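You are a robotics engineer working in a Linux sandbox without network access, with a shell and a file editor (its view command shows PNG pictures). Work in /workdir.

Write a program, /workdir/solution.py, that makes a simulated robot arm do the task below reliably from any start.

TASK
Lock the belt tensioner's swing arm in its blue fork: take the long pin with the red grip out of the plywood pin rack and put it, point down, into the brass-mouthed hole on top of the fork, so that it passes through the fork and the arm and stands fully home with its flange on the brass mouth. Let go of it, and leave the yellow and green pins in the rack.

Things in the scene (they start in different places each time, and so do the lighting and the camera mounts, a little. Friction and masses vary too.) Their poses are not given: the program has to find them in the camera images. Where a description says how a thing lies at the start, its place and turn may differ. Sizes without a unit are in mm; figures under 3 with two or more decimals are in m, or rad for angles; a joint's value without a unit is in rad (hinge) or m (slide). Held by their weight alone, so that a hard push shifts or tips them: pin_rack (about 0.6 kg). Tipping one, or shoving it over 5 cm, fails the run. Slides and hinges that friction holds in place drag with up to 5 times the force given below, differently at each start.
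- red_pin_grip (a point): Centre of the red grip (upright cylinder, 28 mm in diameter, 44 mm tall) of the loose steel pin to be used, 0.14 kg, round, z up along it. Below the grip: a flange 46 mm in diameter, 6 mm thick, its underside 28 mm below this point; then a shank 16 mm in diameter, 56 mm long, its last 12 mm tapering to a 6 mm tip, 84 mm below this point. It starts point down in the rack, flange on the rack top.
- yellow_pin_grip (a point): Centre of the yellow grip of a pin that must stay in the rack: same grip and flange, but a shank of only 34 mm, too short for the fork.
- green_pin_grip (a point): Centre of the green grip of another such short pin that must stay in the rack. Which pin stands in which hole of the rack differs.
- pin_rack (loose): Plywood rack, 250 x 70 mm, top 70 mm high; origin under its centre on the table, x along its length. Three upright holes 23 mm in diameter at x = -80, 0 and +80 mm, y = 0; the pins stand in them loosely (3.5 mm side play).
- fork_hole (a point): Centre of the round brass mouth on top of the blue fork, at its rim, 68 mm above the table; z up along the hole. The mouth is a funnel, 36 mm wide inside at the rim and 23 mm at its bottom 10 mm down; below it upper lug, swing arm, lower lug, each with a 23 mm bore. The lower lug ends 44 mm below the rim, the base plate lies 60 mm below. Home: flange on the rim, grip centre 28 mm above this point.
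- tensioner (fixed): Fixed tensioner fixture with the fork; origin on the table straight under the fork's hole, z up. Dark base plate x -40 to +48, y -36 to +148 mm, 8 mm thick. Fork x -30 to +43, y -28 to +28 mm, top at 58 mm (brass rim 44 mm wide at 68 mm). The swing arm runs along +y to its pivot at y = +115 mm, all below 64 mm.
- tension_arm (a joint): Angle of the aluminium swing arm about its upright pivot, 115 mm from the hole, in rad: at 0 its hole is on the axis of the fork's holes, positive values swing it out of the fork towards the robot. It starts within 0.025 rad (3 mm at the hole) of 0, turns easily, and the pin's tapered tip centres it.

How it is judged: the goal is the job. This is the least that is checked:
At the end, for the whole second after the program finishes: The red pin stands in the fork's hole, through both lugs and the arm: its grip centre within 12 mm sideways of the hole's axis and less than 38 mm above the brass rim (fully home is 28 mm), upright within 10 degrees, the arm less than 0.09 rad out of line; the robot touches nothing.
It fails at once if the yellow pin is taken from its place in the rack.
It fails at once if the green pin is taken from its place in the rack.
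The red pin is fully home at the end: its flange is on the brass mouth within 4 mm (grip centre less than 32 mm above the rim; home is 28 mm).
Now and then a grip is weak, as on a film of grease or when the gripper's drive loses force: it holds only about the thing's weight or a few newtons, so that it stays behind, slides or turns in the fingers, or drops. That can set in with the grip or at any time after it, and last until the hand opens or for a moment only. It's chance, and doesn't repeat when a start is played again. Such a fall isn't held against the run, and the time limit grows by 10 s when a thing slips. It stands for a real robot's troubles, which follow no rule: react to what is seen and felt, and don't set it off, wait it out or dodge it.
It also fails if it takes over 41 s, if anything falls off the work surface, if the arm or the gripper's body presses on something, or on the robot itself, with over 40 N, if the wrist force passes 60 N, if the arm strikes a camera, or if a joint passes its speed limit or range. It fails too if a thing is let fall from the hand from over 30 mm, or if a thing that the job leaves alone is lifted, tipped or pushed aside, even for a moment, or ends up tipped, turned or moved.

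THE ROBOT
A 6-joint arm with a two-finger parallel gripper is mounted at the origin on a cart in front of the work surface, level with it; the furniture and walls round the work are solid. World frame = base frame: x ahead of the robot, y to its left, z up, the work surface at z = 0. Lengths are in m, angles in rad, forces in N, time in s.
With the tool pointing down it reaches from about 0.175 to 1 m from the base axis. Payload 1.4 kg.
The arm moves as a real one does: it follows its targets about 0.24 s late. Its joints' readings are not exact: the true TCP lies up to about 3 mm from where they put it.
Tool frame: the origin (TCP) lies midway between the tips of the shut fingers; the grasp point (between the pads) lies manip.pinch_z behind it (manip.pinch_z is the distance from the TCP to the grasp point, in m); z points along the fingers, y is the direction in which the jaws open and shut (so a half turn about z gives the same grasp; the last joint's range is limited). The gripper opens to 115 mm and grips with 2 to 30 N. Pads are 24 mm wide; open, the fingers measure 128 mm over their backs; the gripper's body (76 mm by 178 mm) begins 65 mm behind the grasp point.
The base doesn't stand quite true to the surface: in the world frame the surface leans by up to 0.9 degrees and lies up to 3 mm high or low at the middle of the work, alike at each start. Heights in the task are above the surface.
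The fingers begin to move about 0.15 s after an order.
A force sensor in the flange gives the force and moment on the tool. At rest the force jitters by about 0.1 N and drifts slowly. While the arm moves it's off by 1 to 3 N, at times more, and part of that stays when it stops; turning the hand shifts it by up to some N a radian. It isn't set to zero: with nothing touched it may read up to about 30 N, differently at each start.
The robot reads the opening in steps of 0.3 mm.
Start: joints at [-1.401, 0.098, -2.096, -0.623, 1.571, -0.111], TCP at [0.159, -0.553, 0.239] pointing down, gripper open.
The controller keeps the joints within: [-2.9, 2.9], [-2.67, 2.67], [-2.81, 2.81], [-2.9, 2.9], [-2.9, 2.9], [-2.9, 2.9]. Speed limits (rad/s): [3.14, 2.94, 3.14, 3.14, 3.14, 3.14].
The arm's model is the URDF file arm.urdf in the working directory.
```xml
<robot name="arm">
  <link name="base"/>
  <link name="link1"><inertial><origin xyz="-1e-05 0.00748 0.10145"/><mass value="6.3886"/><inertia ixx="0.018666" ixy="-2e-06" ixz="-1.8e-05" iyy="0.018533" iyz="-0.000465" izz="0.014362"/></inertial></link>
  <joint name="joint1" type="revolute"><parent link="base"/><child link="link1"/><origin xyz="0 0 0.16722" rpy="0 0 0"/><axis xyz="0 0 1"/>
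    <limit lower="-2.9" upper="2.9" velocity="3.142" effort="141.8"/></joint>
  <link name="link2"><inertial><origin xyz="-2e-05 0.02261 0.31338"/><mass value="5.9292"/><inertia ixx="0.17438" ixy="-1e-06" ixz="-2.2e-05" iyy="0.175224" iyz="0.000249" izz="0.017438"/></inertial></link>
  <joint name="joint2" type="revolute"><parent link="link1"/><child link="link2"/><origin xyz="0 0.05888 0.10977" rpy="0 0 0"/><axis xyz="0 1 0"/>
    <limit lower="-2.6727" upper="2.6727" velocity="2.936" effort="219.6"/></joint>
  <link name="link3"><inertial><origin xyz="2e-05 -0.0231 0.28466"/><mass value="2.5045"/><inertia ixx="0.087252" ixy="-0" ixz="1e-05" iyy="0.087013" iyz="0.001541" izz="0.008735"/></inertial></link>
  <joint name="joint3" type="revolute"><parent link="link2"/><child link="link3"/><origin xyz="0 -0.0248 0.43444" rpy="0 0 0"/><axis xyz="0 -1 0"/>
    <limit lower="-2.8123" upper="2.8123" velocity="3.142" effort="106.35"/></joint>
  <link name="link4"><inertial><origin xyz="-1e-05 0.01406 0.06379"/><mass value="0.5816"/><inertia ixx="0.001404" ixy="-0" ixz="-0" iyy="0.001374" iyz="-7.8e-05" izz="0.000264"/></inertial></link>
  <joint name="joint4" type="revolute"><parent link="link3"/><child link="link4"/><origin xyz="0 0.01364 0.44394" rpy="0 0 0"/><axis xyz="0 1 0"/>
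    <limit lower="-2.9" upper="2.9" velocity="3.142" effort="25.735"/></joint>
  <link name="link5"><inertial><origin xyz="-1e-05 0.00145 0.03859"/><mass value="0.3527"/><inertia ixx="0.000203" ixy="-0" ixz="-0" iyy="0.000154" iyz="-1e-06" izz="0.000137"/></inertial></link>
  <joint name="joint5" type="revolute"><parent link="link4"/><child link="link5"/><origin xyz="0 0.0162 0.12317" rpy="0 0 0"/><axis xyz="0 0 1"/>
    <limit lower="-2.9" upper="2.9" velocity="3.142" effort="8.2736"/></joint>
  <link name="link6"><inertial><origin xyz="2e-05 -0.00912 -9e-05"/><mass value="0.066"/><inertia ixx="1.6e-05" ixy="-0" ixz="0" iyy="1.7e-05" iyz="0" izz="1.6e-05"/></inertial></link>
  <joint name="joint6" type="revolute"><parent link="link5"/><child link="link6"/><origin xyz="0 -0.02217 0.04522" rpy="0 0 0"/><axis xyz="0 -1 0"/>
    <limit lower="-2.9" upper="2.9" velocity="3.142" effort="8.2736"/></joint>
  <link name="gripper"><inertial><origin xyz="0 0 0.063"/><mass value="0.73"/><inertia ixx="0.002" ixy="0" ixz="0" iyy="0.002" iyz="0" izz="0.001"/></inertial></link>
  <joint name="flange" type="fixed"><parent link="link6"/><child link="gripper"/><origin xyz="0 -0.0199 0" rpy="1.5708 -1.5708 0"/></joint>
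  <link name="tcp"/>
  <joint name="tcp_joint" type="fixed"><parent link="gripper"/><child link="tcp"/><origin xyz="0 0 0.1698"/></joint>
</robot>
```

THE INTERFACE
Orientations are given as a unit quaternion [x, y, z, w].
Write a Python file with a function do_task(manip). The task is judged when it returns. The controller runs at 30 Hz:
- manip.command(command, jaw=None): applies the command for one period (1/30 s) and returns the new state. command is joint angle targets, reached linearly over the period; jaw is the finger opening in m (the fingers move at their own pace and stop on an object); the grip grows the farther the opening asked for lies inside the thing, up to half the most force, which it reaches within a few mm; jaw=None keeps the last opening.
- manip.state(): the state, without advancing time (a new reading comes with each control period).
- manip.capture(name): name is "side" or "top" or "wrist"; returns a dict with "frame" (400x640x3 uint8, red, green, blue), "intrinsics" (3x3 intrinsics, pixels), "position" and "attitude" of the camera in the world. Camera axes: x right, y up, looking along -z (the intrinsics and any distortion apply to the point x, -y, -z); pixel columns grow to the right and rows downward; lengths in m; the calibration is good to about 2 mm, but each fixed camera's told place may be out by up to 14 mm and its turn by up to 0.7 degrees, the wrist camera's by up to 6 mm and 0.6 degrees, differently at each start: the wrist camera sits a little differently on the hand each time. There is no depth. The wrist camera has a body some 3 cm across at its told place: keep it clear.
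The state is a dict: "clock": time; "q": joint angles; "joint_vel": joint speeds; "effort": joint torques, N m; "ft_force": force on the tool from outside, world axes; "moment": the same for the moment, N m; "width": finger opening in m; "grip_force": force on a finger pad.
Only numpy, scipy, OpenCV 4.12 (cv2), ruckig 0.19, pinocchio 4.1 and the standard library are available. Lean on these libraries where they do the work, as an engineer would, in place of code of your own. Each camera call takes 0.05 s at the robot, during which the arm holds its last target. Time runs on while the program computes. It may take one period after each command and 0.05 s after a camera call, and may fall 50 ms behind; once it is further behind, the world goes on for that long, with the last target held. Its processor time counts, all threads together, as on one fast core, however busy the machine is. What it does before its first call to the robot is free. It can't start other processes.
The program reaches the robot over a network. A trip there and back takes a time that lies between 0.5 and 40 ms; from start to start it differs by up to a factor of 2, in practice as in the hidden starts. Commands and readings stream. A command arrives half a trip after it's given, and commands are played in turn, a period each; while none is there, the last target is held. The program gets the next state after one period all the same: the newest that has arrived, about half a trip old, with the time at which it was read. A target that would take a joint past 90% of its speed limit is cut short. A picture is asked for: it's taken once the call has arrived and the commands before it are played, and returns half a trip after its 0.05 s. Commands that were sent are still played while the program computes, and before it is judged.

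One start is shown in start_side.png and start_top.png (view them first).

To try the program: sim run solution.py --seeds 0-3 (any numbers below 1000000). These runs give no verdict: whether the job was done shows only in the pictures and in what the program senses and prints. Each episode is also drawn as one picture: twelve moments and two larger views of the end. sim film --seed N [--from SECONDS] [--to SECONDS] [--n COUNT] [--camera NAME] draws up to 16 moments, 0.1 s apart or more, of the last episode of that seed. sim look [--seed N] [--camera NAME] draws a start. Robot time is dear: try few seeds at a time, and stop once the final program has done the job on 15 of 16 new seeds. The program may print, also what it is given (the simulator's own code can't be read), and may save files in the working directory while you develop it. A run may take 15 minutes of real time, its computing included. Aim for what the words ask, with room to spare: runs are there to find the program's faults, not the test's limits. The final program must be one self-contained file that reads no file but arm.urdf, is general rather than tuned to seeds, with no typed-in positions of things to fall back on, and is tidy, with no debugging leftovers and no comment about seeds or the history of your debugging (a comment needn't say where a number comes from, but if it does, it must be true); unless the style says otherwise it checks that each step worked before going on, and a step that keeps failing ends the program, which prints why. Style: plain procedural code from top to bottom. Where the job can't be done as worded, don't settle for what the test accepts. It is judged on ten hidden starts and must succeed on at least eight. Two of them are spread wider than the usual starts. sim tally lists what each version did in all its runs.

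View /workdir/start_side.png

View /workdir/start_top.png

```bash
cd /workdir; ls -la; sim --help; sim run --help; sim look --help; sim film --help; nproc; python -V
```

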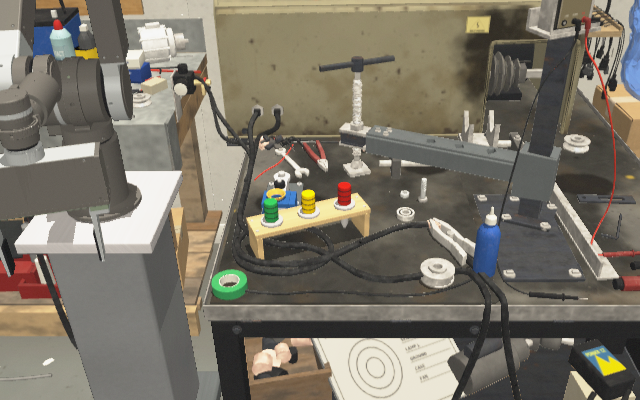

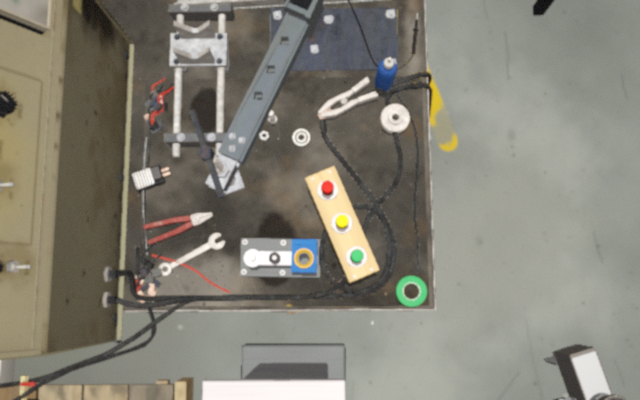

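```text
total 764
drwxr-xr-x  3 agent agent   4096 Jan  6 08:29 .
drwxr-xr-x 23 root  root    4096 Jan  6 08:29 ..
-rw-r--r--  1 agent agent   3050 Jan  1  1970 arm.urdf
drwxr-xr-x  2 agent agent   4096 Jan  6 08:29 pics
-rw-r--r--  1 agent agent 387719 Jan  1  1970 start_side.png
-rw-r--r--  1 agent agent 373679 Jan  1  1970 start_top.png
usage: sim [-h] {run,look,film,tally} ...

positional arguments:
  {run,look,film,tally}

options:
  -h, --help            show this help message and exit
usage: sim run [-h] [--seeds SEEDS] [--film] program

positional arguments:
  program

options:
  -h, --help     show this help message and exit
  --seeds SEEDS
  --film
usage: sim look [-h] [--seed SEED] [--camera CAMERA]

options:
  -h, --help       show this help message and exit
  --seed SEED
  --camera CAMERA
usage: sim film [-h] [--seed SEED] [--from START] [--to STOP] [--n N]
                [--camera CAMERA]

options:
  -h, --help       show this help message and exit
  --seed SEED
  --from START
  --to STOP
  --n N
  --camera CAMERA
4
Python 3.13.15
```

```bash
cd /workdir; for s in 1 2 3 4 5 6 7 8; do sim look --seed $s --camera top; done; sim look --seed 1 --camera wrist; sim look --seed 1; ls pics; sim tally
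```

```text
picture: /workdir/pics/look_1.png
picture: /workdir/pics/look_2.png
picture: /workdir/pics/look_3.png
picture: /workdir/pics/look_4.png
picture: /workdir/pics/look_5.png
picture: /workdir/pics/look_6.png
picture: /workdir/pics/look_7.png
picture: /workdir/pics/look_8.png
picture: /workdir/pics/look_9.png
picture: /workdir/pics/look_10.png
look_1.png
look_10.png
look_2.png
look_3.png
look_4.png
look_5.png
look_6.png
look_7.png
look_8.png
look_9.png
no runs yet
```

```bash
cd /workdir; python -c "
import cv2,numpy as np
im=[cv2.imread(f'pics/look_{i}.png') for i in range(1,11)]
print([i.shape for i in im])
cv2.imwrite('m.png',np.vstack([np.hstack(im[i:i+2]) for i in range(0,8,2)]))"
```

View /workdir/m.png

View /workdir/pics/look_9.png

```text
[(400, 640, 3), (400, 640, 3), (400, 640, 3), (400, 640, 3), (400, 640, 3), (400, 640, 3), (400, 640, 3), (400, 640, 3), (400, 640, 3), (400, 640, 3)]
```

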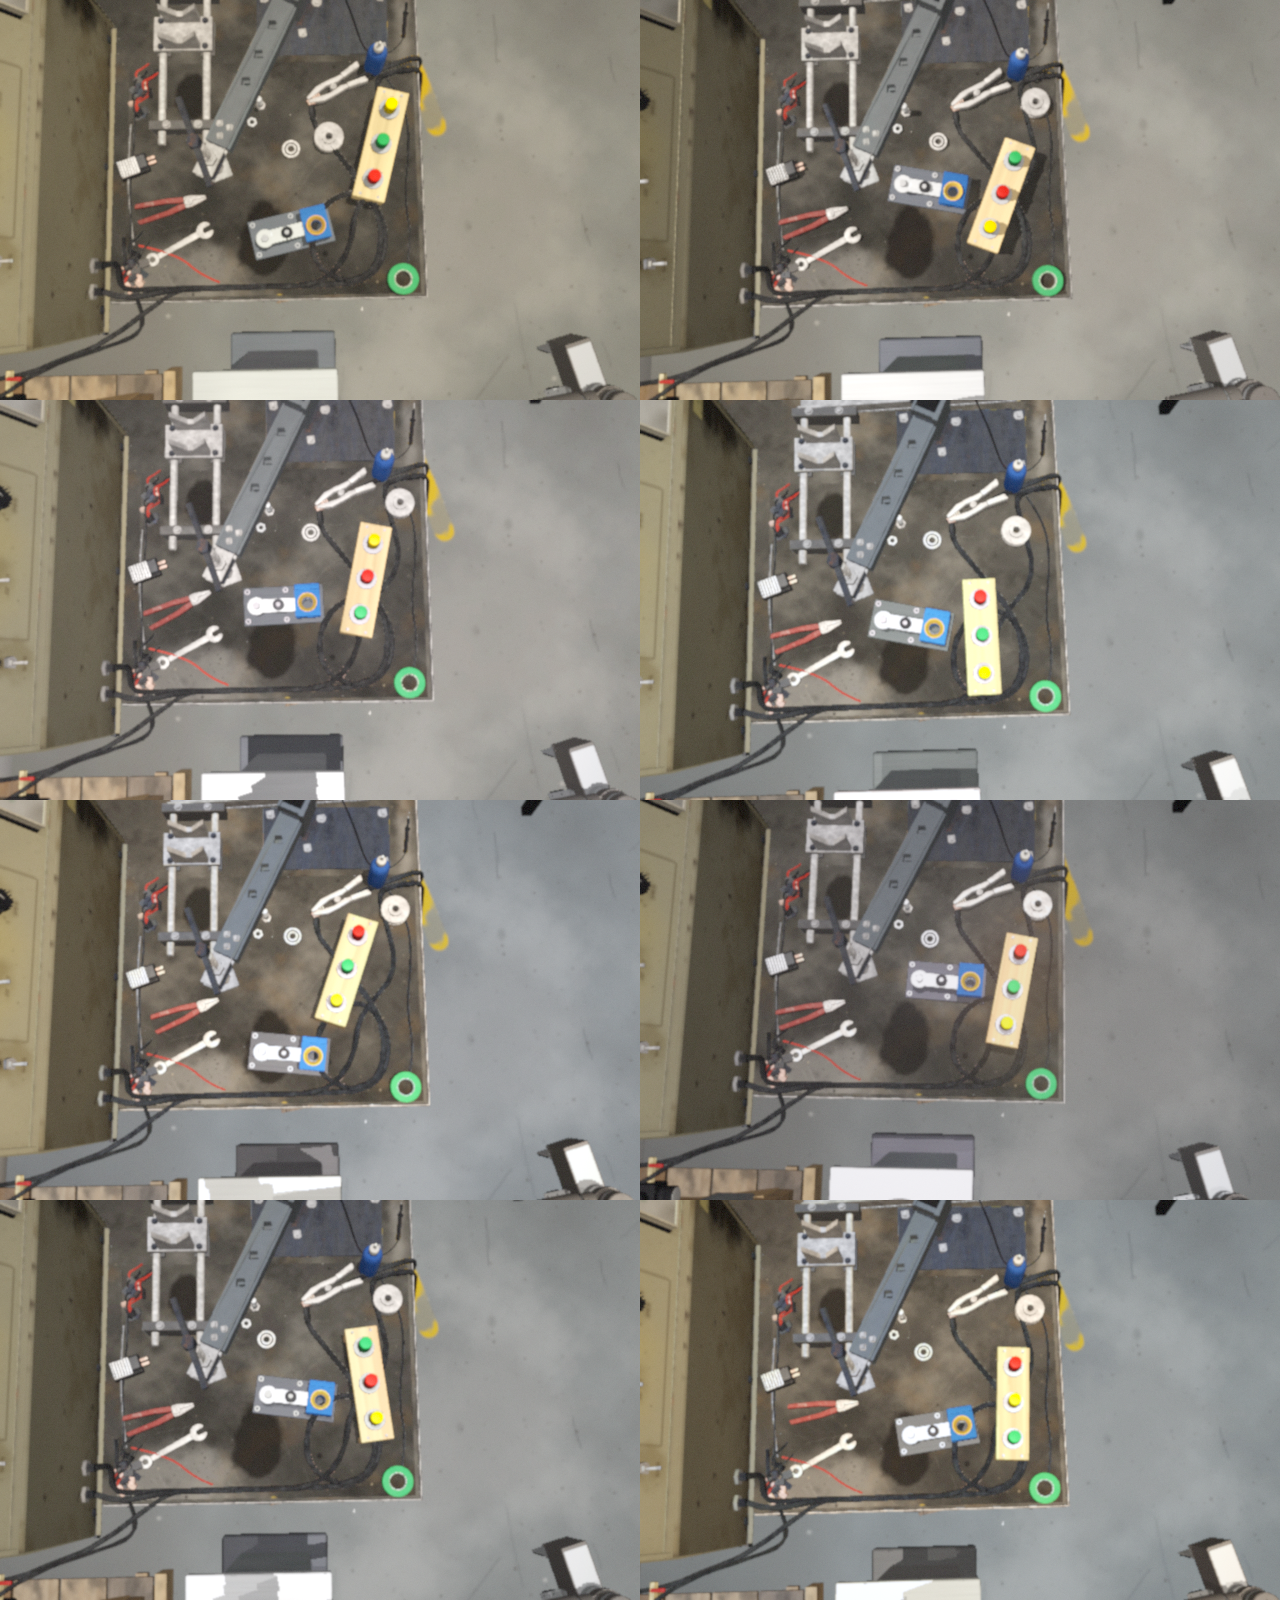

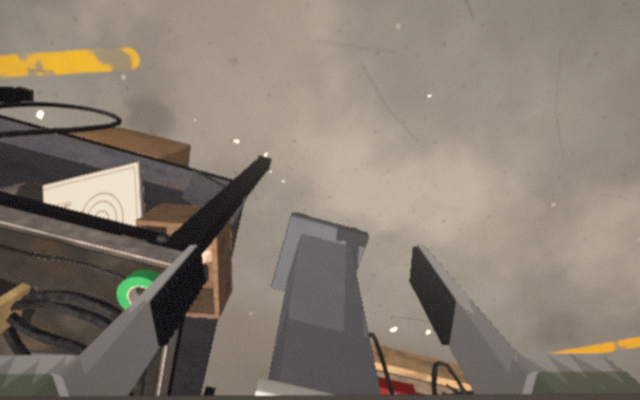

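```bash
cd /workdir; mkdir -p dev; cat > probe.py <<'E'
import numpy as np, pickle, pinocchio as pin
def do_task(manip):
    np.set_printoptions(precision=4,suppress=True)
    s=manip.state(); print(s, manip.pinch_z, [a for a in dir(manip) if a[0]!='_'])
    m=pin.buildModelFromUrdf('arm.urdf'); d=m.createData()
    pin.framesForwardKinematics(m,d,np.array(s['q'])); T=d.oMf[m.getFrameId('tcp')]; print(T)
    o={}
    for n in ['top','side','wrist']:
        c=manip.capture(n); o[n]=c; print(n,{k:v for k,v in c.items() if k!='frame'})
    from scipy.spatial.transform import Rotation as R
    print(T.rotation.T@(c['position']-T.translation), T.rotation.T@R.from_quat(c['attitude']).as_matrix())
    pickle.dump(o,open('dev/p0.pkl','wb'))
E
sim run probe.py --seeds 0
```

```text
seed 0: ran (1.5 s)
  peaks (forces smoothed over 0.04 s; joint_speed as a share of its limit): {'wrist_N': 0.02, 'joint_speed': 0.0}
  printed:
    {'clock': 0.0, 'q': array([-1.4014,  0.0986, -2.0971, -0.6224,  1.5708, -0.1114]), 'joint_vel': array([ 0.0003, -0.0001, -0.0001, -0.0009, -0.0006,  0.0003]), 'effort': array([  0.2006, -17.5666,  14.0747,  -2.319 ,  -0.0029,   0.0181]), 'ft_force': array([  4.6497,   8.6329, -14.4408]), 'moment': array([ 0.2899, -0.02  ,  0.0821]), 'grip_force': 0.0, 'width': 0.115087} 0.0115 ['Unreachable', 'capture', 'command', 'pinch_z', 'state']
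      R =
        0.277119    -0.960835  -0.00041638
       -0.960832    -0.277119   0.00246016
     -0.00247919 -0.000281686    -0.999997
      p =  0.159206 -0.551715  0.237308
    
    top {'intrinsics': array([[610.5452,   0.    , 319.2474],
           [  0.    , 610.5452, 200.8016],
           [  0.    ,   0.    ,   1.    ]]), 'position': array([ 0.3636, -0.0966,  1.3911]), 'attitude': array([-0.0477,  0.0509,  0.7064, -0.7044])}
    side {'intrinsics': array([[624.888 ,   0.    , 320.4823],
           [  0.    , 624.888 , 200.7943],
           [  0.    ,   0.    ,   1.    ]]), 'position': array([ 0.5723, -1.2465,  0.7589]), 'attitude': array([0.4929, 0.0212, 0.0031, 0.8698])}
    wrist {'intrinsics': array([[300.0367,   0.    , 318.3825],
           [  0.    , 300.0367, 198.8712],
           [  0.    ,   0.    ,   1.    ]]), 'position': array([ 0.1795, -0.6323,  0.3861]), 'attitude': array([ 0.0216, -0.154 ,  0.978 , -0.139 ])}
    [ 0.0827  0.0028 -0.149 ] [[ 0.0015  0.9524  0.3049]
     [ 1.     -0.0015 -0.0002]
     [ 0.0003  0.3049 -0.9524]]
1 run
```

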